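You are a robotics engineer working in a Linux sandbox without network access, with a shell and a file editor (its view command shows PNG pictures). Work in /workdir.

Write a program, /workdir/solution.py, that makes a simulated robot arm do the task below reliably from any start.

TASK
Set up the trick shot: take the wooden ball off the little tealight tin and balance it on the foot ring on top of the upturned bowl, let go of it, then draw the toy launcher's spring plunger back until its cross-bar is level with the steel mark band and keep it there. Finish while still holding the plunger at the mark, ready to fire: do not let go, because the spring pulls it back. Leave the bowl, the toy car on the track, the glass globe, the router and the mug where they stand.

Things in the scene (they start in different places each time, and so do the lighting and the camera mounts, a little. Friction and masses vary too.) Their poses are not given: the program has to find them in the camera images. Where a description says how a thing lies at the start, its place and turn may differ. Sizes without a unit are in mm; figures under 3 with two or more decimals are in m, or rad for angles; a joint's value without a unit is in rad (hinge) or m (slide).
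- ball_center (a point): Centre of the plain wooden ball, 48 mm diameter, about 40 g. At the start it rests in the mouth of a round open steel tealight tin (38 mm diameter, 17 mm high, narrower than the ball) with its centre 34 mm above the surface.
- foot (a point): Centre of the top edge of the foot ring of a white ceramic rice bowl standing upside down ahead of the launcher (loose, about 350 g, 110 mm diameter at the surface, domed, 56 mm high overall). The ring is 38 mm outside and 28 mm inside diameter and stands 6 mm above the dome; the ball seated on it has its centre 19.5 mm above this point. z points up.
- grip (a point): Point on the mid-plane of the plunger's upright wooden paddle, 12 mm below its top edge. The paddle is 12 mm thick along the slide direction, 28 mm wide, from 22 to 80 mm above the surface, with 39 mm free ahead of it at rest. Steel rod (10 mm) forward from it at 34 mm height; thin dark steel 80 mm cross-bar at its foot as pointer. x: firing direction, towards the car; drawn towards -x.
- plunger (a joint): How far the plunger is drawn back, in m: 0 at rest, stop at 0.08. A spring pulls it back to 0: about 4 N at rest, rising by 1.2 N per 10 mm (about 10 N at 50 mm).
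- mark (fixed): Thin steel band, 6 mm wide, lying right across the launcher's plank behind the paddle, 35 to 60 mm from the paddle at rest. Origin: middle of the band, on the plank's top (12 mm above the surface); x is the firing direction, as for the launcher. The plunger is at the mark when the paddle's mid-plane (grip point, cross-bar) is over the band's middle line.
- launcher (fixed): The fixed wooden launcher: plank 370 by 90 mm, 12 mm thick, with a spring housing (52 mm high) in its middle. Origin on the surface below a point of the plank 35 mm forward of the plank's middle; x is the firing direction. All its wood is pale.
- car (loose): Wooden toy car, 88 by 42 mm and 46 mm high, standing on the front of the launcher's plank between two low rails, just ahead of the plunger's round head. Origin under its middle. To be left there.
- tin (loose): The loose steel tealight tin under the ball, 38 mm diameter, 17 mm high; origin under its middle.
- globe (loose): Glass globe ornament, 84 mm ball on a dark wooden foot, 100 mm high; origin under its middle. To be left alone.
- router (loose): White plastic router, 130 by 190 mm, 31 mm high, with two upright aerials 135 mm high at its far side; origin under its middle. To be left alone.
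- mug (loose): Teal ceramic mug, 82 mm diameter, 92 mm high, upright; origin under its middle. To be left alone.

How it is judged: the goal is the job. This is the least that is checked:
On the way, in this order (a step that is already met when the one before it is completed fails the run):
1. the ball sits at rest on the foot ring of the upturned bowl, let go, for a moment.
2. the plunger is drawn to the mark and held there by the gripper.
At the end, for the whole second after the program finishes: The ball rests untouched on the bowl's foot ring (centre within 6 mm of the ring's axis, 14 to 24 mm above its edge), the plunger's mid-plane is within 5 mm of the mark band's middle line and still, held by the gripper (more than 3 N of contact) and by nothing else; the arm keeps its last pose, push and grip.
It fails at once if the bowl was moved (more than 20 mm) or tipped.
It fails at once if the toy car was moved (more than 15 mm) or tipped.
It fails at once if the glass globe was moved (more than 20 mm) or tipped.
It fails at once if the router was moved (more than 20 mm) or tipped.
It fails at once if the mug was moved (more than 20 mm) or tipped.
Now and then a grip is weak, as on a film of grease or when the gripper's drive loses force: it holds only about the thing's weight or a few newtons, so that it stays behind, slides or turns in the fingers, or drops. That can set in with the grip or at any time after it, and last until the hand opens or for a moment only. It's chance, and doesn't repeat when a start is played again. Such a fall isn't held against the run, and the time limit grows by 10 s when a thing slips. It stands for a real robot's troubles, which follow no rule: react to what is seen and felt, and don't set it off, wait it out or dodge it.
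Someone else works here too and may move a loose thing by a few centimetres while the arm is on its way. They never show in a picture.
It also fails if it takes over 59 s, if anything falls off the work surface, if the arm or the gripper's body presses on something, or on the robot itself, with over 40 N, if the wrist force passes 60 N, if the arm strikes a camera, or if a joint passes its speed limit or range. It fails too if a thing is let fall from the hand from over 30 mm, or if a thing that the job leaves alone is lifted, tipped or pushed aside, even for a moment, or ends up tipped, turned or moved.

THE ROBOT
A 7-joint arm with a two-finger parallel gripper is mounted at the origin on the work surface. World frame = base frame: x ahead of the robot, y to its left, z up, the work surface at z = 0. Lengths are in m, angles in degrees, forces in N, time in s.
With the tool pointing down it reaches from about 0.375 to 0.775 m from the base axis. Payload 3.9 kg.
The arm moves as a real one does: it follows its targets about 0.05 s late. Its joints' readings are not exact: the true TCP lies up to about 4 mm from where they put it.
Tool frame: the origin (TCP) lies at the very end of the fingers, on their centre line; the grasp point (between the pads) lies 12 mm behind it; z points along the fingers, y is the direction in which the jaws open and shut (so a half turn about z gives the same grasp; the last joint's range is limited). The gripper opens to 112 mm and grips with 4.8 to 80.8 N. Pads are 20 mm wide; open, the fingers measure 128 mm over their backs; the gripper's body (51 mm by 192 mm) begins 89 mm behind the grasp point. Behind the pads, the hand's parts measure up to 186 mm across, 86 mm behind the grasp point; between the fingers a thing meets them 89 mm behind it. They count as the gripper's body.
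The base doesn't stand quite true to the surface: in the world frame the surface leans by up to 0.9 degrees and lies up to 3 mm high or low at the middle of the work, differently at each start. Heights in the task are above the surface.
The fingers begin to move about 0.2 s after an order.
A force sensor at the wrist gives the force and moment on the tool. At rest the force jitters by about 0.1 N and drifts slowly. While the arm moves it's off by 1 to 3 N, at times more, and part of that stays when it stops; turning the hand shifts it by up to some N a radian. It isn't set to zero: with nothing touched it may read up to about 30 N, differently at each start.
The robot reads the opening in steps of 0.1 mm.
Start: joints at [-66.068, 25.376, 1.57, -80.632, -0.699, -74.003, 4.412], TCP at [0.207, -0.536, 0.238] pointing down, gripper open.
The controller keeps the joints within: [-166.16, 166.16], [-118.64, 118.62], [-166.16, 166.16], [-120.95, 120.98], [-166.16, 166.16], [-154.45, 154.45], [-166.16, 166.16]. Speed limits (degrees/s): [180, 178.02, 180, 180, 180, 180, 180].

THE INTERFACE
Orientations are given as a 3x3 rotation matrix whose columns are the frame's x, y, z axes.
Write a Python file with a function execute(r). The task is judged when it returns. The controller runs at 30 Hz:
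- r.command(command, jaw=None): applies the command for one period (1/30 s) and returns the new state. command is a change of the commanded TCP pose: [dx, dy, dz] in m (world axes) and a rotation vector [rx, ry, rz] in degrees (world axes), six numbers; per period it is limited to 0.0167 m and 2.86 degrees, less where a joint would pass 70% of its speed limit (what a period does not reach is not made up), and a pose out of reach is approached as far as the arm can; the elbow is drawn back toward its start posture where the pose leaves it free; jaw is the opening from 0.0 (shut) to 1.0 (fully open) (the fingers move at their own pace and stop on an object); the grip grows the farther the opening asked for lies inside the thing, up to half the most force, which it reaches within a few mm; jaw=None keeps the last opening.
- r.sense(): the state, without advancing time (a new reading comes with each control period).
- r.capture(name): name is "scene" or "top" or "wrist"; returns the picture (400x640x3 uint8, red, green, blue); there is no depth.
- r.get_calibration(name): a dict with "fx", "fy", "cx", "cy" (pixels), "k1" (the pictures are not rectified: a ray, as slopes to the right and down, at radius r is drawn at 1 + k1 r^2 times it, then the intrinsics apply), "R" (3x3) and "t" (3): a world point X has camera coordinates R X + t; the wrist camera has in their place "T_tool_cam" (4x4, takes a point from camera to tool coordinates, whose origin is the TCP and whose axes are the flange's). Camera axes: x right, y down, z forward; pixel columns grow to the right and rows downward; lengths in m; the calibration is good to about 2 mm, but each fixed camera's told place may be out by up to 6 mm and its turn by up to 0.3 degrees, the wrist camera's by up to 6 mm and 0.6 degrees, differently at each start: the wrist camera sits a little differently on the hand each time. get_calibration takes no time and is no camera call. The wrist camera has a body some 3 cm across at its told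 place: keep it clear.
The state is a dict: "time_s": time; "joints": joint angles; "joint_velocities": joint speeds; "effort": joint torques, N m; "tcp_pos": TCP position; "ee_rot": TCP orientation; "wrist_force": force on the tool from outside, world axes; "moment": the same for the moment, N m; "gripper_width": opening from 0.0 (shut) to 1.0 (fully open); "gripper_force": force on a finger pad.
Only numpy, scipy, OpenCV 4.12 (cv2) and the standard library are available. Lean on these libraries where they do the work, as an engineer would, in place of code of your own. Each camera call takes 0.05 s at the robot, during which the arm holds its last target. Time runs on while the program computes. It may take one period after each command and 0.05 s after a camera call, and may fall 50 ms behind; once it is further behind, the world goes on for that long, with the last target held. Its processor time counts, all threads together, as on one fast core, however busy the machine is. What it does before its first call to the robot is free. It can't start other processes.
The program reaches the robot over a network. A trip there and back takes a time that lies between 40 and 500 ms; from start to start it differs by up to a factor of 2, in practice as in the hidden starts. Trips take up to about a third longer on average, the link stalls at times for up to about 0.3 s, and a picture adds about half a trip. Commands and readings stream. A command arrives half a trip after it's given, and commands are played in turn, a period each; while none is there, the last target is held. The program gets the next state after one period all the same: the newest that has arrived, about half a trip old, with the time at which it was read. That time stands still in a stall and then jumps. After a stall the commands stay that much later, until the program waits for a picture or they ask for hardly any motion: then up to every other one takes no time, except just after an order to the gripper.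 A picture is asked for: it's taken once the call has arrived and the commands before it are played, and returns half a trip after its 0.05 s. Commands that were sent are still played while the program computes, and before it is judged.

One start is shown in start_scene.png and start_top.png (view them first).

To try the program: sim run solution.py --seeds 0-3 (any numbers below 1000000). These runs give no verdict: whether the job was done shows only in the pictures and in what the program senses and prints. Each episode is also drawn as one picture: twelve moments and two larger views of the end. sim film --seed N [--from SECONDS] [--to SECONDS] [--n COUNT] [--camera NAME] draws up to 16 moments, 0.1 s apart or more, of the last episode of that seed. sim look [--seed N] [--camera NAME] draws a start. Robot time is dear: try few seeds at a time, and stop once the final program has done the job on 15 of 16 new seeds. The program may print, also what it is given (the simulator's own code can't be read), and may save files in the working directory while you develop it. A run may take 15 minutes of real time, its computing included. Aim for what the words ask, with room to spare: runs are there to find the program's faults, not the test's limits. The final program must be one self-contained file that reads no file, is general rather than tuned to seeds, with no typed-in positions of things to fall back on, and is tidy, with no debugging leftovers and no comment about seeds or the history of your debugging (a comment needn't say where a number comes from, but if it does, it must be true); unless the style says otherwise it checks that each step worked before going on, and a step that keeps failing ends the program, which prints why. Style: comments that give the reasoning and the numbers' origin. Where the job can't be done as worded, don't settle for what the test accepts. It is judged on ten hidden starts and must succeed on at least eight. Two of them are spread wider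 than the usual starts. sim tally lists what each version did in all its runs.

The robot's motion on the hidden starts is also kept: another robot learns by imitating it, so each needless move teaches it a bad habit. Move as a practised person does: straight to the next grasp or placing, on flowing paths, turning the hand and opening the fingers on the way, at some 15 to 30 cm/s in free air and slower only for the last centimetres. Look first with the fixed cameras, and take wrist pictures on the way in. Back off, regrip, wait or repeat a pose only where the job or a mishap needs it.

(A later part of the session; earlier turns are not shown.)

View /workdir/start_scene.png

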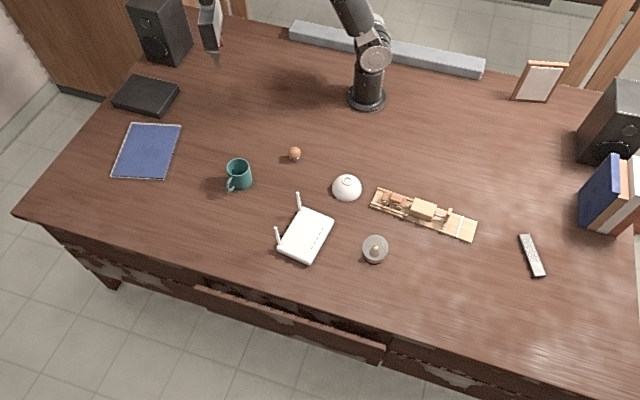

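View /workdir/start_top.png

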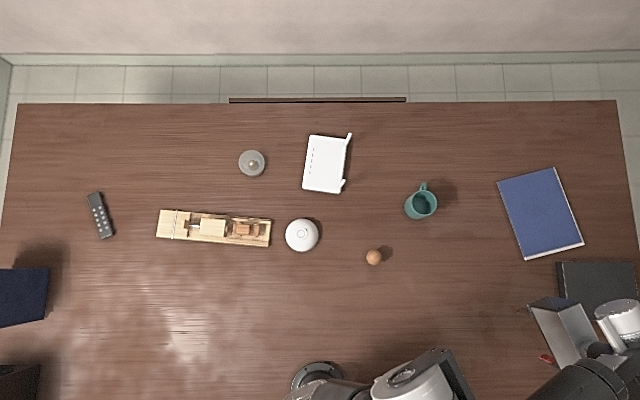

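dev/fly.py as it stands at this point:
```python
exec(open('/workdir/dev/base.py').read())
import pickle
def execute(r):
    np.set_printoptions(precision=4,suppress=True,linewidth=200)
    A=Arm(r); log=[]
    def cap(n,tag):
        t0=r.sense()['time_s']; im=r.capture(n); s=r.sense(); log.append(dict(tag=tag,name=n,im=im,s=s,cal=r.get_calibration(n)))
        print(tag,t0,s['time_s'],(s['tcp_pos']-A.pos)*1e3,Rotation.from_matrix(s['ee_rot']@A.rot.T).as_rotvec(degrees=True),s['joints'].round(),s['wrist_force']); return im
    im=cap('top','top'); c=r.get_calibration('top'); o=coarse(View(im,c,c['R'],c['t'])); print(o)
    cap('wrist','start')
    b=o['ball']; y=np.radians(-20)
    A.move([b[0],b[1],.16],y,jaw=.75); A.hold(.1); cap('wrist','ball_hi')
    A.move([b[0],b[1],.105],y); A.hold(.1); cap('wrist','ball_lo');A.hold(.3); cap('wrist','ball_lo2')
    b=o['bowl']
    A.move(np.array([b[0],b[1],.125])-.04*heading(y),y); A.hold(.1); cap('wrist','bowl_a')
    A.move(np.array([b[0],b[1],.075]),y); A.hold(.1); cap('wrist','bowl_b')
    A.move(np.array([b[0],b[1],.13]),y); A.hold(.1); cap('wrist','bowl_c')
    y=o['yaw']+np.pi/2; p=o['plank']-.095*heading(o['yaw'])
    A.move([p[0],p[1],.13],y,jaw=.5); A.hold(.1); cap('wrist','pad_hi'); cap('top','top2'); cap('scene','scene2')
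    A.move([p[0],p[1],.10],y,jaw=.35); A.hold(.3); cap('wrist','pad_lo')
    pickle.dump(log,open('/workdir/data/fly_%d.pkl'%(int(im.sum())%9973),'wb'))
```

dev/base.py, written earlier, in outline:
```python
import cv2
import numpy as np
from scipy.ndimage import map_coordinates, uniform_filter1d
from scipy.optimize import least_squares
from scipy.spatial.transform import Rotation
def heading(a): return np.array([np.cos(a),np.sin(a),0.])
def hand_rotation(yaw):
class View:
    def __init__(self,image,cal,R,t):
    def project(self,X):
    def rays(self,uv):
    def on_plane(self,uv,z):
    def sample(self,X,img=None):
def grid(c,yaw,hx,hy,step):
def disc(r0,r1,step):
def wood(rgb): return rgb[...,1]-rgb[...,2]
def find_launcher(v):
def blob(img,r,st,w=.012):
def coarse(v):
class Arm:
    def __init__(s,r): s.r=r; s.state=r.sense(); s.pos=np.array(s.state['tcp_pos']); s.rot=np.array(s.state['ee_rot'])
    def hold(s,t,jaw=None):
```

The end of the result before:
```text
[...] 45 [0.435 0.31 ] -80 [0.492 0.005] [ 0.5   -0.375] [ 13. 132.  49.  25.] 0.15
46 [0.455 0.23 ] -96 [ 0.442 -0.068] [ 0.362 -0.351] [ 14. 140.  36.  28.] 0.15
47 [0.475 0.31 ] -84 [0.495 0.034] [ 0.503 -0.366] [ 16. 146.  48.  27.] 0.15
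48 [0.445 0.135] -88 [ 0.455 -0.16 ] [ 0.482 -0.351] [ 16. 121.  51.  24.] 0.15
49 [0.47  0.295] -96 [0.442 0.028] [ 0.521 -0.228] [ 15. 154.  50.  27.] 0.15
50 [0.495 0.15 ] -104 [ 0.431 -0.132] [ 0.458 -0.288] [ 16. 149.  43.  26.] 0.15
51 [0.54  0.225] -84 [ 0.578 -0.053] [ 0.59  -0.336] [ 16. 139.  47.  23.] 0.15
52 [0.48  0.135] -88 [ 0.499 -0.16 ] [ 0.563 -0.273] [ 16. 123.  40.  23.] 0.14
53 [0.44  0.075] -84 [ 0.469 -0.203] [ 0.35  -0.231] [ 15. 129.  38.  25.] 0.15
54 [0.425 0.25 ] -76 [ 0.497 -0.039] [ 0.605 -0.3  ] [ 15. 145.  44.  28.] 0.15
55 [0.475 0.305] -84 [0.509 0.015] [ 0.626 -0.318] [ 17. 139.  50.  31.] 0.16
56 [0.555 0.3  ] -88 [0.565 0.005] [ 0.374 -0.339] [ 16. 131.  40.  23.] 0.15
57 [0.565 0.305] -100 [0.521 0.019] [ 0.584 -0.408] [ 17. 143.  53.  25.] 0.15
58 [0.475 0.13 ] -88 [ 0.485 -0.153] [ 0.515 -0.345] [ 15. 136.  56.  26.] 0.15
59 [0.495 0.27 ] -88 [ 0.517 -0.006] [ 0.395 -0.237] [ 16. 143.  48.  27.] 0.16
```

```bash
cd /workdir; time sim run dev/fly.py --seeds 0,3,10 2>&1 || sim run dev/fly.py --seeds 3-5; ls data
```

```text
seed 0: ran (12.88 s, 0.17 s of it while the program computed)
  peaks (forces smoothed over 0.04 s; joint_speed as a share of its limit): {'wrist_N': 1.89, 'joint_speed': 0.27}
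  printed:
    top 0.0 0.125 [ 0.0013  0.     -0.0011] [-0.0001  0.      0.0004] [-66.  25.   2. -81.  -1. -74.   4.] [  7.3354  14.0719 -23.6264]
    {'plank': array([0.47 , 0.1  , 0.012]), 'yaw': np.float64(-1.8151424220741026), 'bowl': array([ 0.3972, -0.1921,  0.01  ]), 'ball': array([ 0.536, -0.342,  0.034]), 'sc': (np.float32(16.119953), np.float32(157.55675), np.float32(56.078835), np.float32(27.582584))}
    start 0.2667 0.4417 [ 0.0004 -0.0024  0.0003] [-0.0004 -0.0001  0.0001] [-66.  25.   2. -81.  -1. -74.   4.] [  6.9978  14.1425 -23.653 ]
    ball_hi 2.8833 3.0583 [-0.0044 -0.9834  0.9194] [-0.1475 -0.0518  0.0555] [-37.  34.  12. -78.  -8. -68.  -4.] [  6.1999  13.8916 -23.8702]
    ball_lo 3.6583 3.825 [-0.0492 -0.4065 -0.1537] [ 0.0132  0.0308 -0.01  ] [-35.  37.  10. -81.  -7. -62.  -4.] [  5.95    13.8032 -23.6216]
    ball_lo2 4.125 4.3 [-0.9663  0.1425 -0.1184] [ 0.0201  0.0508 -0.0033] [-35.  37.   9. -81.  -6. -62.  -4.] [  6.1526  13.9918 -23.6935]
    bowl_a 5.8333 6.0083 [-0.1483 -0.4354  0.7825] [-0.0447 -0.0989 -0.0798] [ -21.   13.   -0. -118.    0.  -49.   -1.] [  6.0155  14.1008 -23.6963]
    bowl_b 6.6167 6.7833 [-0.9394 -0.2841  0.0307] [ 0.0086  0.011  -0.0953] [ -20.   22.   -1. -115.    0.  -43.   -1.] [  5.7907  14.1871 -23.8321]
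    bowl_c 7.3917 7.5583 [ 0.8292 -0.4275  0.9421] [-0.0666 -0.1968  0.0092] [ -20.   17.   -2. -111.    1.  -52.   -1.] [  6.4534  13.9478 -23.8443]
    pad_hi 10.0417 10.25 [ 0.3731 -0.7255  0.8046] [-0.1215 -0.1327  0.0213] [ 21.  25.   6. -99.  -3. -56.  42.] [  5.751   13.7602 -23.5659]
    top2 10.25 10.4167 [ 0.1483 -0.4117  0.7239] [-0.0648 -0.0991  0.0206] [ 21.  25.   6. -99.  -3. -56.  42.] [  5.9112  13.8607 -23.503 ]
    scene2 10.4167 10.5833 [ 0.0294 -0.2558  0.6473] [-0.0388 -0.079   0.0212] [ 21.  25.   6. -99.  -3. -56.  42.] [  6.054   13.8404 -23.7609]
    pad_lo 11.3917 11.5417 [-1.1714 -0.9925 -0.3171] [-0.1009  0.0751 -0.0087] [  23.   28.    3. -100.   -2.  -52.   41.] [  5.867   13.7539 -23.9913]
seed 3: ran (13.16 s, 0.15 s of it while the program computed)
  peaks (forces smoothed over 0.04 s; joint_speed as a share of its limit): {'wrist_N': 2.22, 'joint_speed': 0.2}
  printed:
    top 0.0 0.1167 [-0.0031 -0.0002 -0.0002] [-0.      0.0004  0.0002] [-66.  25.   2. -81.  -1. -74.   4.] [ 6.399  -0.0942  0.4793]
    {'plank': array([0.425, 0.285, 0.012]), 'yaw': np.float64(-1.53588974175501), 'bowl': array([0.4408, 0.0054, 0.01  ]), 'ball': array([ 0.491, -0.246,  0.034]), 'sc': (np.float32(16.91762), np.float32(131.85933), np.float32(38.04976), np.float32(26.466621))}
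    start 0.2583 0.425 [0.     0.0001 0.001 ] [-0.0002  0.0002  0.0005] [-66.  25.   2. -81.  -1. -74.   4.] [6.6423 0.0425 0.2872]
    ball_hi 2.9833 3.1833 [-0.1355 -0.9397  0.7626] [-0.1281 -0.0398  0.0414] [-30.  25.  11. -94.  -5. -62.   2.] [ 6.6005 -0.2829  0.1927]
    ball_lo 3.7833 3.95 [ 0.7102 -0.7428  0.0621] [-0.0378 -0.066  -0.0134] [-28.  29.   8. -97.  -5. -54.   1.] [ 6.5744 -0.0912  0.3984]
    ball_lo2 4.25 4.4167 [-0.8762 -0.0741  0.2041] [-0.0175  0.0007 -0.0121] [-28.  29.   7. -97.  -4. -54.   1.] [ 6.1073 -0.2291  0.3793]
    bowl_a 6.175 6.35 [-0.9537 -0.9713  0.8381] [-0.0474 -0.0737 -0.1881] [   6.   13.    2. -118.   -1.  -49.   29.] [6.39   0.103  0.1317]
    bowl_b 6.9417 7.125 [-0.5933 -0.5409  0.0395] [-0.1086  0.0114  0.0761] [   5.   22.    1. -115.   -1.  -43.   26.] [ 6.4045 -0.6856 -0.0456]
    bowl_c 7.725 7.9667 [ 0.837  -0.9391  1.9563] [-0.0099 -0.2963 -0.0945] [   6.   17.   -0. -111.    0.  -52.   26.] [ 6.483  -0.1238  0.2626]
    pad_hi 10.2917 10.4833 [ 0.5018 -0.6381  0.8778] [-0.071  -0.1695  0.0289] [ 40.  29.   8. -93.  -5. -59.  48.] [ 5.793  -0.2879  0.012 ]
    top2 10.4833 10.6333 [ 0.2072 -0.4544  0.7822] [-0.0363 -0.1208  0.0207] [ 40.  29.   8. -93.  -5. -59.  48.] [5.83   0.0983 0.0619]
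    scene2 10.6333 10.8 [ 0.0286 -0.3442  0.6901] [-0.0191 -0.0904  0.0166] [ 40.  29.   8. -93.  -5. -59.  48.] [6.0704 0.016  0.1778]
    pad_lo 11.6083 11.825 [-1.0735 -1.5932 -0.2128] [-0.1336  0.0299 -0.0045] [ 42.  31.   6. -94.  -4. -55.  47.] [ 6.2245 -0.1696  0.0304]
seed 10: ran (13.22 s, 0.16 s of it while the program computed)
  peaks (forces smoothed over 0.04 s; joint_speed as a share of its limit): {'wrist_N': 3.4, 'joint_speed': 0.19}
  printed:
    top 0.0 0.1083 [-0.0036 -0.0007  0.0009] [-0.0002  0.0002 -0.0001] [-66.  25.   2. -81.  -1. -74.   4.] [ 4.7306 24.5187 14.1764]
    {'plank': array([0.545, 0.255, 0.012]), 'yaw': np.float64(-1.7453292519943295), 'bowl': array([ 0.5012, -0.0277,  0.01  ]), 'ball': array([ 0.503, -0.318,  0.034]), 'sc': (np.float32(17.797552), np.float32(139.74231), np.float32(55.027565), np.float32(27.100624))}
    start 0.2667 0.3917 [-0.0015 -0.0003 -0.0001] [-0.0001  0.     -0.0003] [-66.  25.   2. -81.  -1. -74.   4.] [ 4.6769 24.5549 14.2545]
    ball_hi 2.725 2.975 [-0.0961 -0.9622  0.87  ] [-0.1451 -0.0324  0.07  ] [-36.  29.  11. -86.  -6. -65.  -4.] [ 4.4996 24.0031 14.6399]
    ball_lo 3.5833 3.7167 [ 0.4064 -0.5547 -0.2598] [-0.0114 -0.0363 -0.0077] [-34.  33.   9. -89.  -6. -58.  -4.] [ 4.9191 23.755  14.5021]
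    ball_lo2 4.025 4.1667 [-1.0096  0.1693 -0.1684] [ 0.0142  0.0393 -0.004 ] [-34.  33.   8. -89.  -5. -58.  -4.] [ 4.7513 24.064  14.422 ]
    bowl_a 6.0917 6.4583 [-0.6164 -1.065   0.6077] [-0.0557 -0.0659 -0.1877] [  -0.   19.    4. -109.   -2.  -52.   25.] [ 4.4177 24.0379 14.5283]
    bowl_b 7.0583 7.2417 [-0.4387  0.5246  0.6735] [-0.0025 -0.0513  0.0217] [  -1.   27.    3. -106.   -2.  -47.   23.] [ 4.6704 23.7615 14.1772]
    bowl_c 7.8417 7.975 [ 0.5596 -2.3877  0.5636] [-0.1008 -0.1472 -0.1422] [  -0.   23.    2. -102.   -1.  -55.   22.] [ 4.3276 23.5462 14.2098]
    pad_hi 10.3417 10.4833 [-0.0842  0.6301  0.9304] [-0.0372 -0.1363  0.1029] [ 30.  39.   9. -74.  -6. -67.  49.] [ 5.1139 23.4888 13.9529]
    top2 10.4833 10.6083 [ 0.3601 -0.312   0.9081] [-0.0943 -0.1613  0.0717] [ 30.  39.   9. -74.  -6. -67.  49.] [ 4.6679 23.9055 14.1286]
    scene2 10.6083 10.7333 [ 0.1566 -0.2868  0.7565] [-0.0533 -0.1113  0.0327] [ 30.  39.   9. -74.  -6. -67.  49.] [ 4.5964 23.9655 14.1824]
    pad_lo 11.5417 11.8917 [-0.4492 -0.7175  0.3209] [-0.0624 -0.0239 -0.0001] [ 31.  41.   7. -76.  -5. -64.  49.] [ 4.5914 23.9941 14.2312]
seed 0 drawn, picture: /workdir/pics/film_5_0.png
seed 3 drawn, picture: /workdir/pics/film_5_3.png
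seed 10 drawn, picture: /workdir/pics/film_5_10.png
3 run
fly_3732.pkl
fly_7096.pkl
fly_8041.pkl
p_0_3854.pkl
p_1_8041.pkl

real	0m18.555s
user	0m0.034s
sys	0m0.000s
```

```bash
cd /workdir; python3 -c "
import cv2,numpy as np,pickle,glob
for k,f in enumerate(sorted(glob.glob('data/fly_*'))):
    L=pickle.load(open(f,'rb')); d={e['tag']:e['im'][...,::-1] for e in L}
    t=[d[x] for x in 'ball_hi ball_lo bowl_a bowl_b bowl_c pad_hi pad_lo top2 scene2'.split()]
    cv2.imwrite('dev/f%d.png'%k,np.vstack([np.hstack(t[i*3:i*3+3]) for i in range(3)]))"
```

View /workdir/dev/f0.png

View /workdir/dev/f1.png

View /workdir/dev/f2.png

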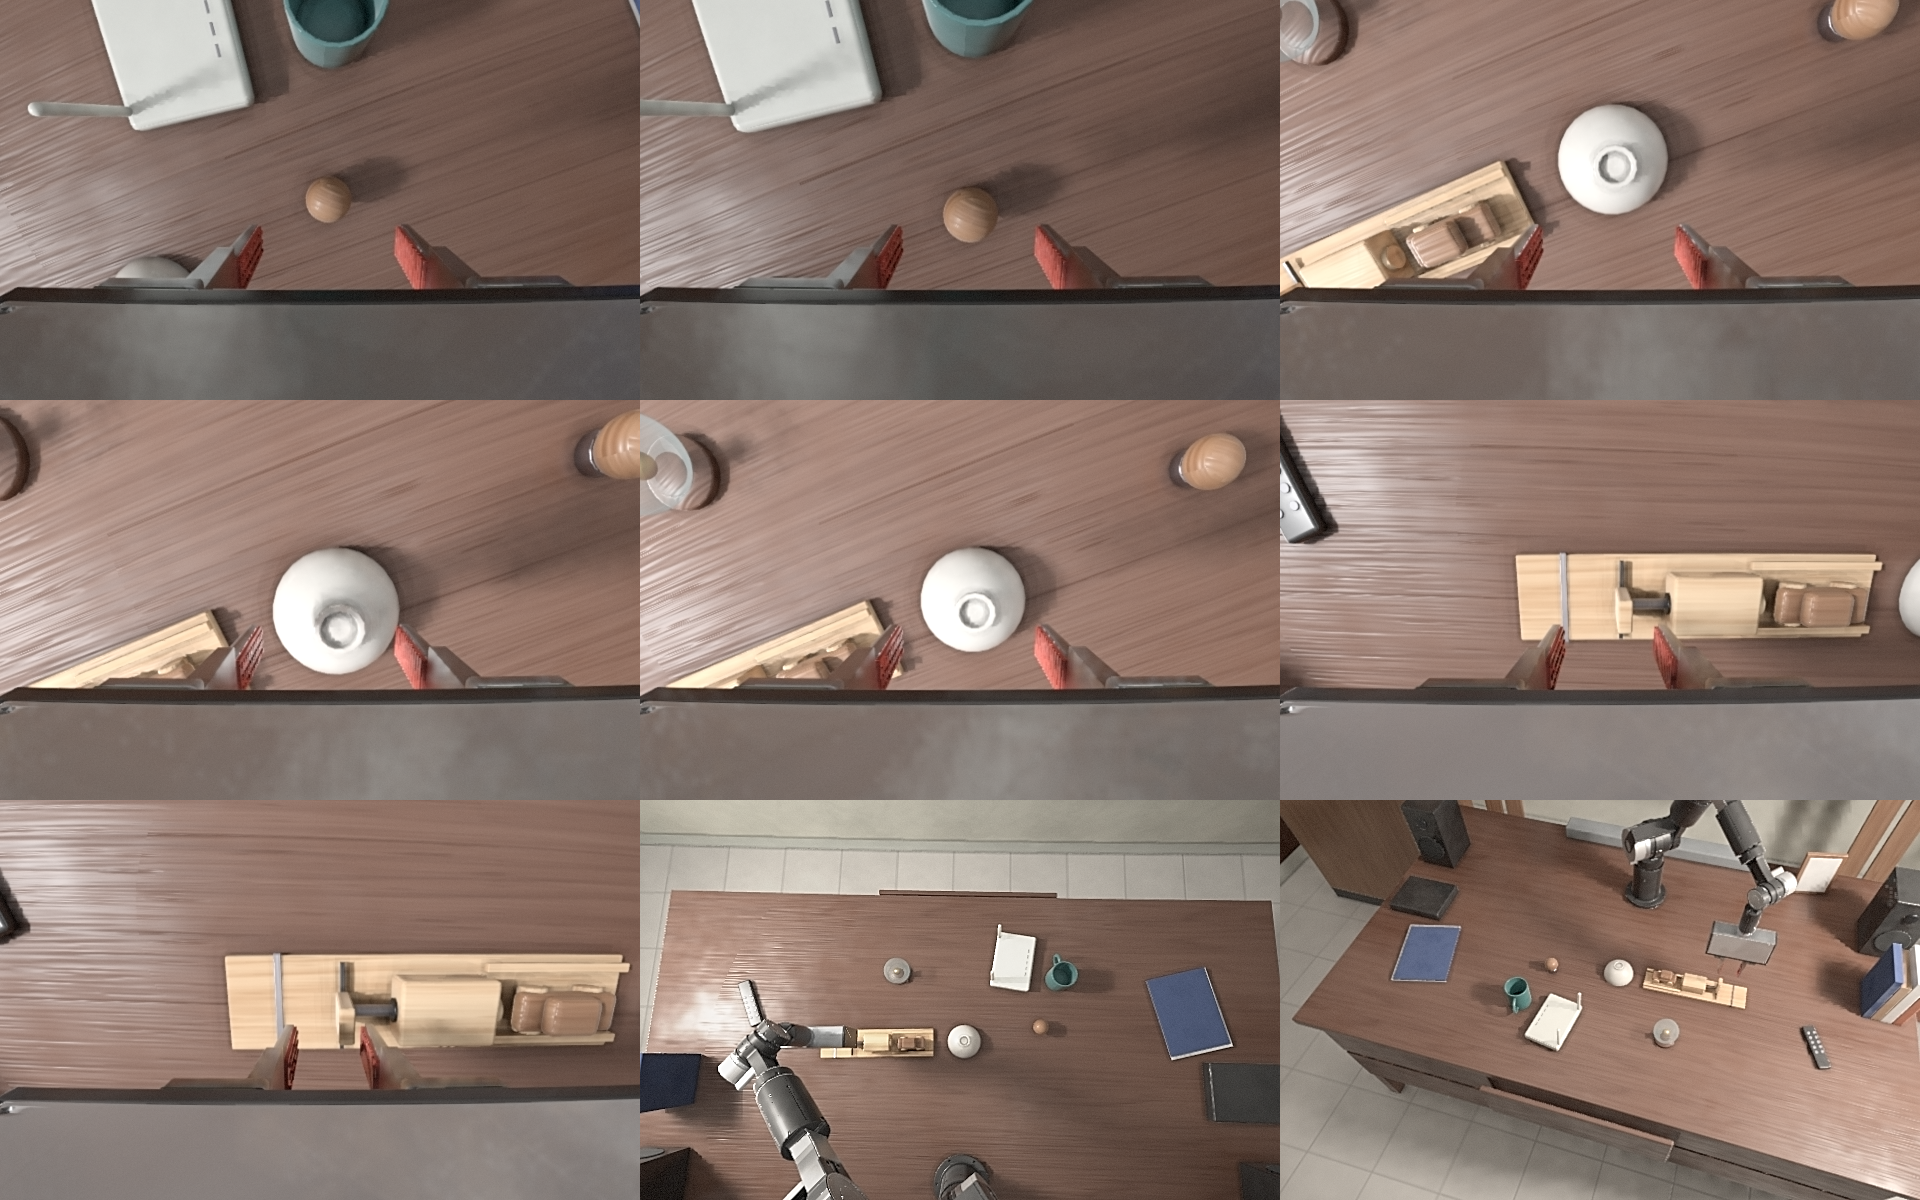

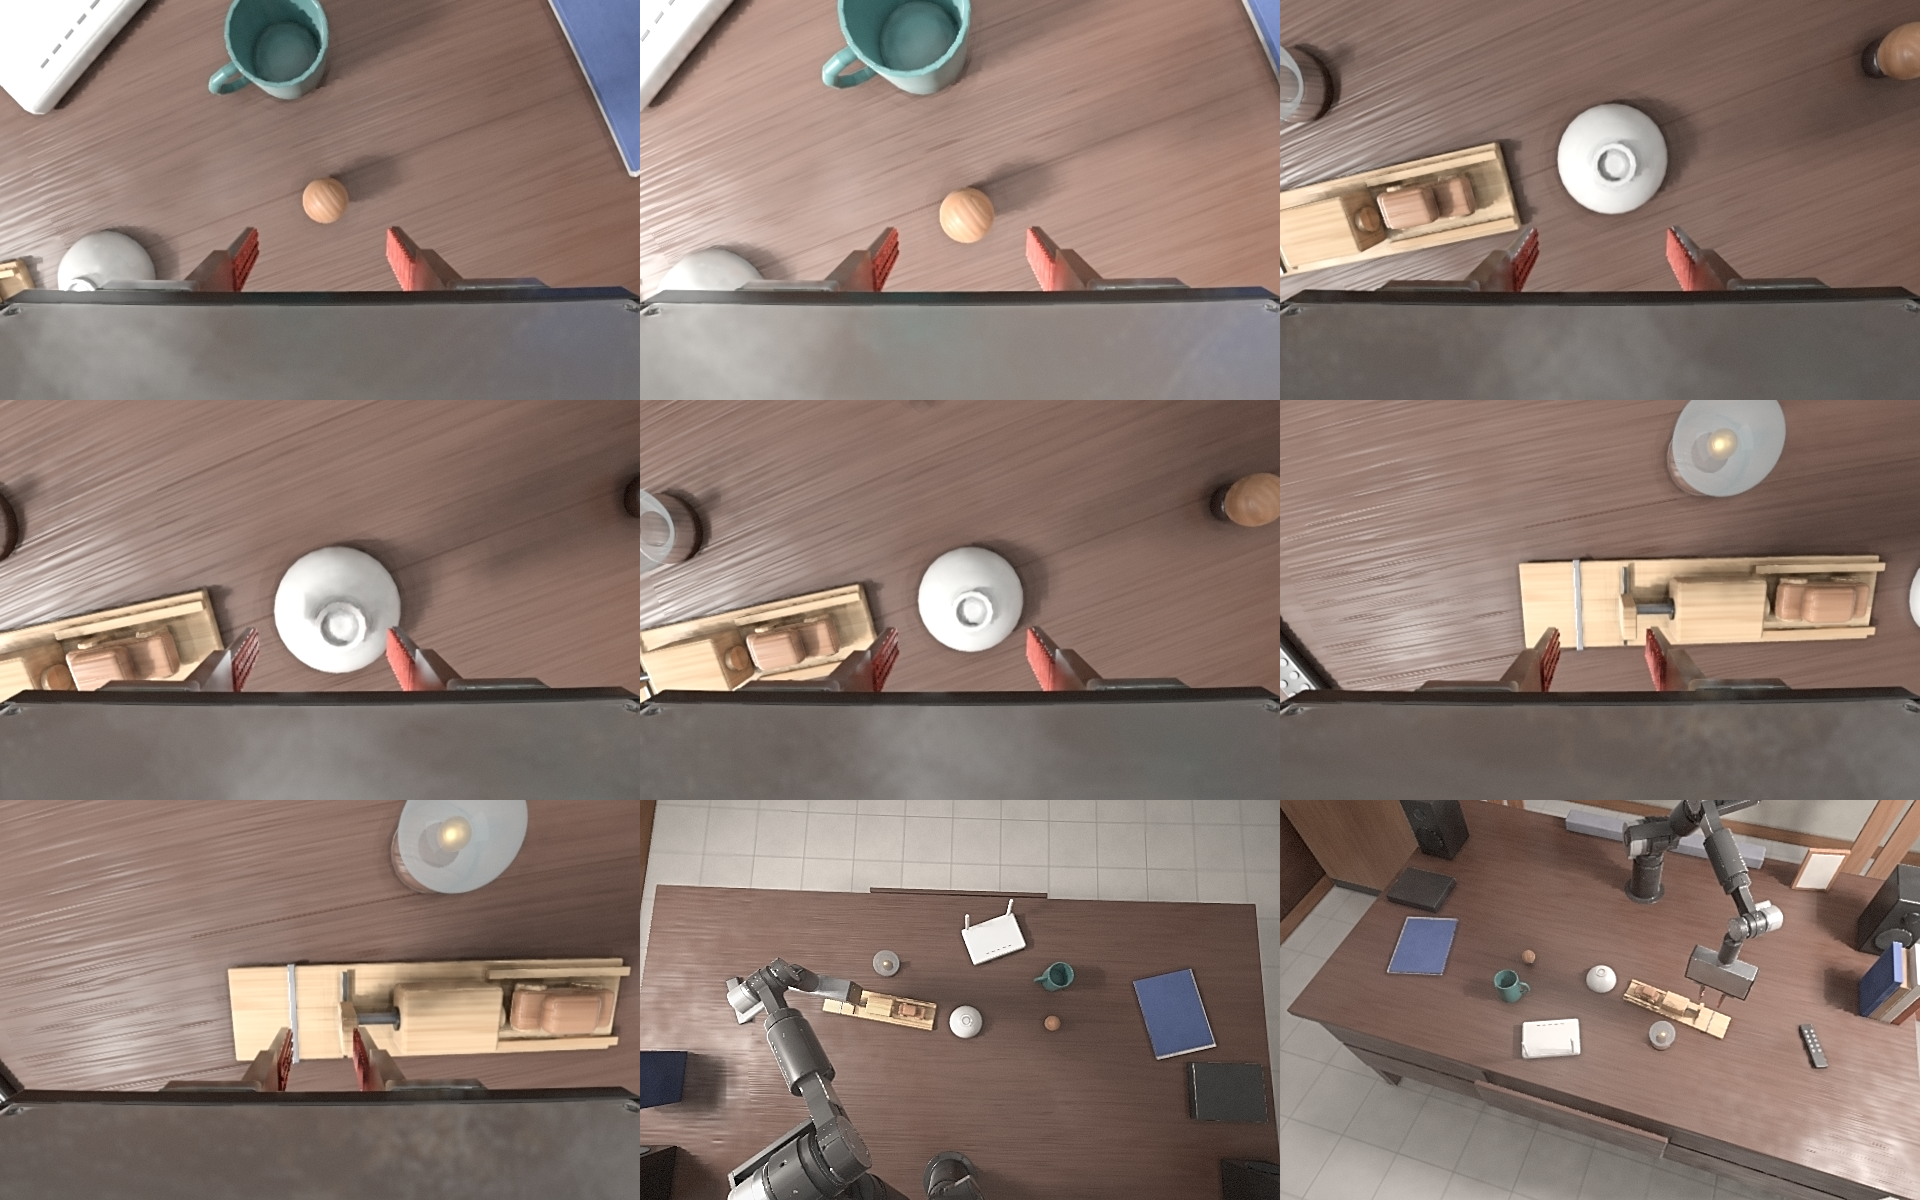

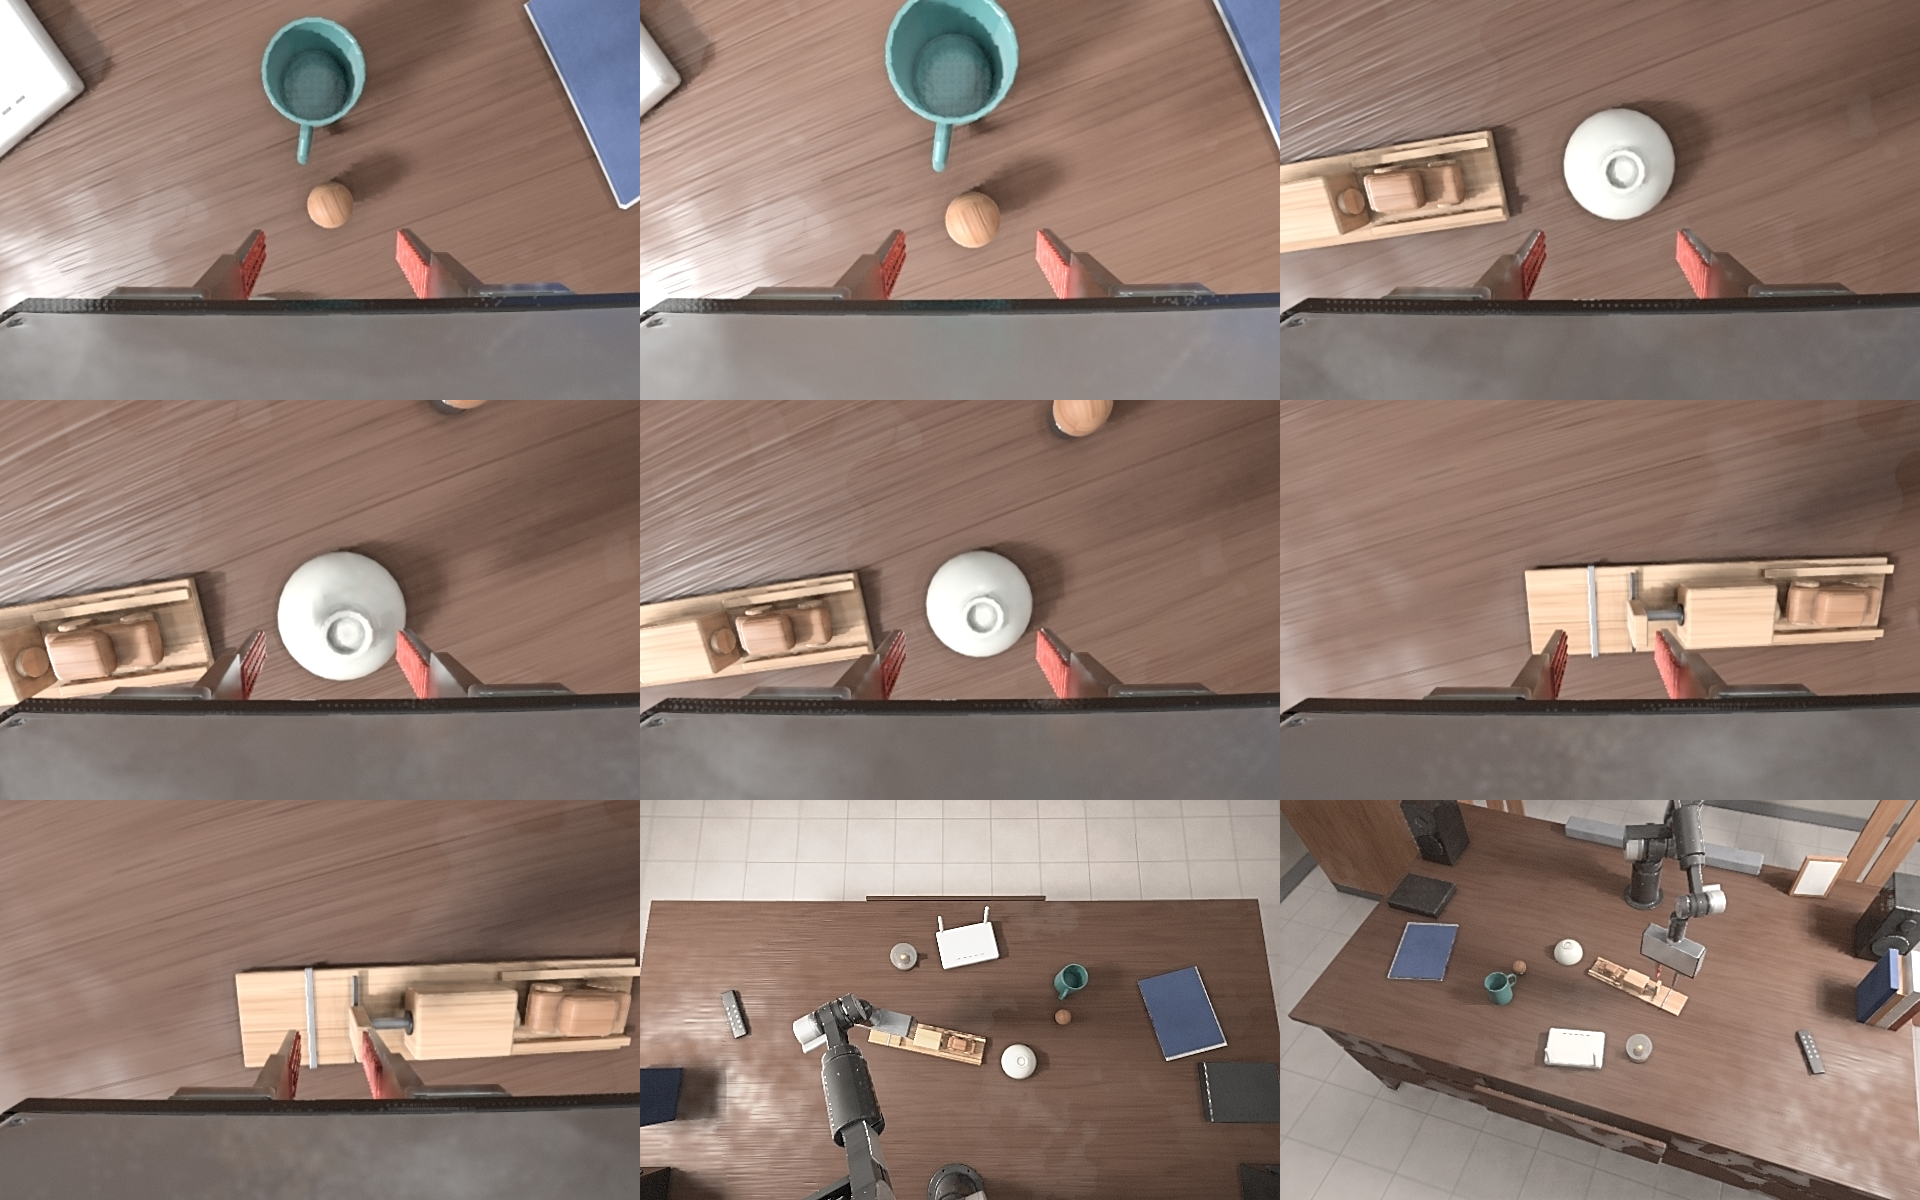

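```bash
cd /workdir; cat > dev/t1.py <<'E'
import sys,pickle,glob; sys.path.insert(0,'dev')
from base import *
def wv(e,M=np.eye(4)):
    T=np.eye(4); T[:3,:3]=e['s']['ee_rot']; T[:3,3]=e['s']['tcp_pos']; T=np.linalg.inv(T@M@e['cal']['T_tool_cam']); return View(e['im'],e['cal'],T[:3,:3],T[:3,3])
rows=[]
for f in sorted(glob.glob('data/fly_*')):
    d={e['tag']:e for e in pickle.load(open(f,'rb'))}
    a=d['pad_lo']['im'][145:295,210:450]; b=d['bowl_a']['im'][90:240,260:410]; c=d['ball_lo']['im'][170:320,240:450]
    rows.append(np.hstack([a,b,c]))
cv2.imwrite('dev/m.png',cv2.resize(np.vstack(rows)[...,::-1],None,fx=3.2,fy=3.2,interpolation=cv2.INTER_CUBIC))
e=d['start']; T=np.linalg.inv(e['cal']['T_tool_cam']); v=View(e['im'],e['cal'],T[:3,:3],T[:3,3])
print(v.project(np.array([[.01,.056,0],[-.01,.056,0],[.01,-.056,0],[-.01,-.056,0],[.01,.056,-.04],[.01,.058,-.04]])))
E
python3 dev/t1.py
```

View /workdir/dev/m.png

```text
[[413.92127426 222.09039894]
 [411.77538086 251.25404328]
 [238.95098278 221.82487394]
 [240.8767462  250.99636659]
 [435.48350317 245.39601584]
 [439.31097314 245.38425313]]
```

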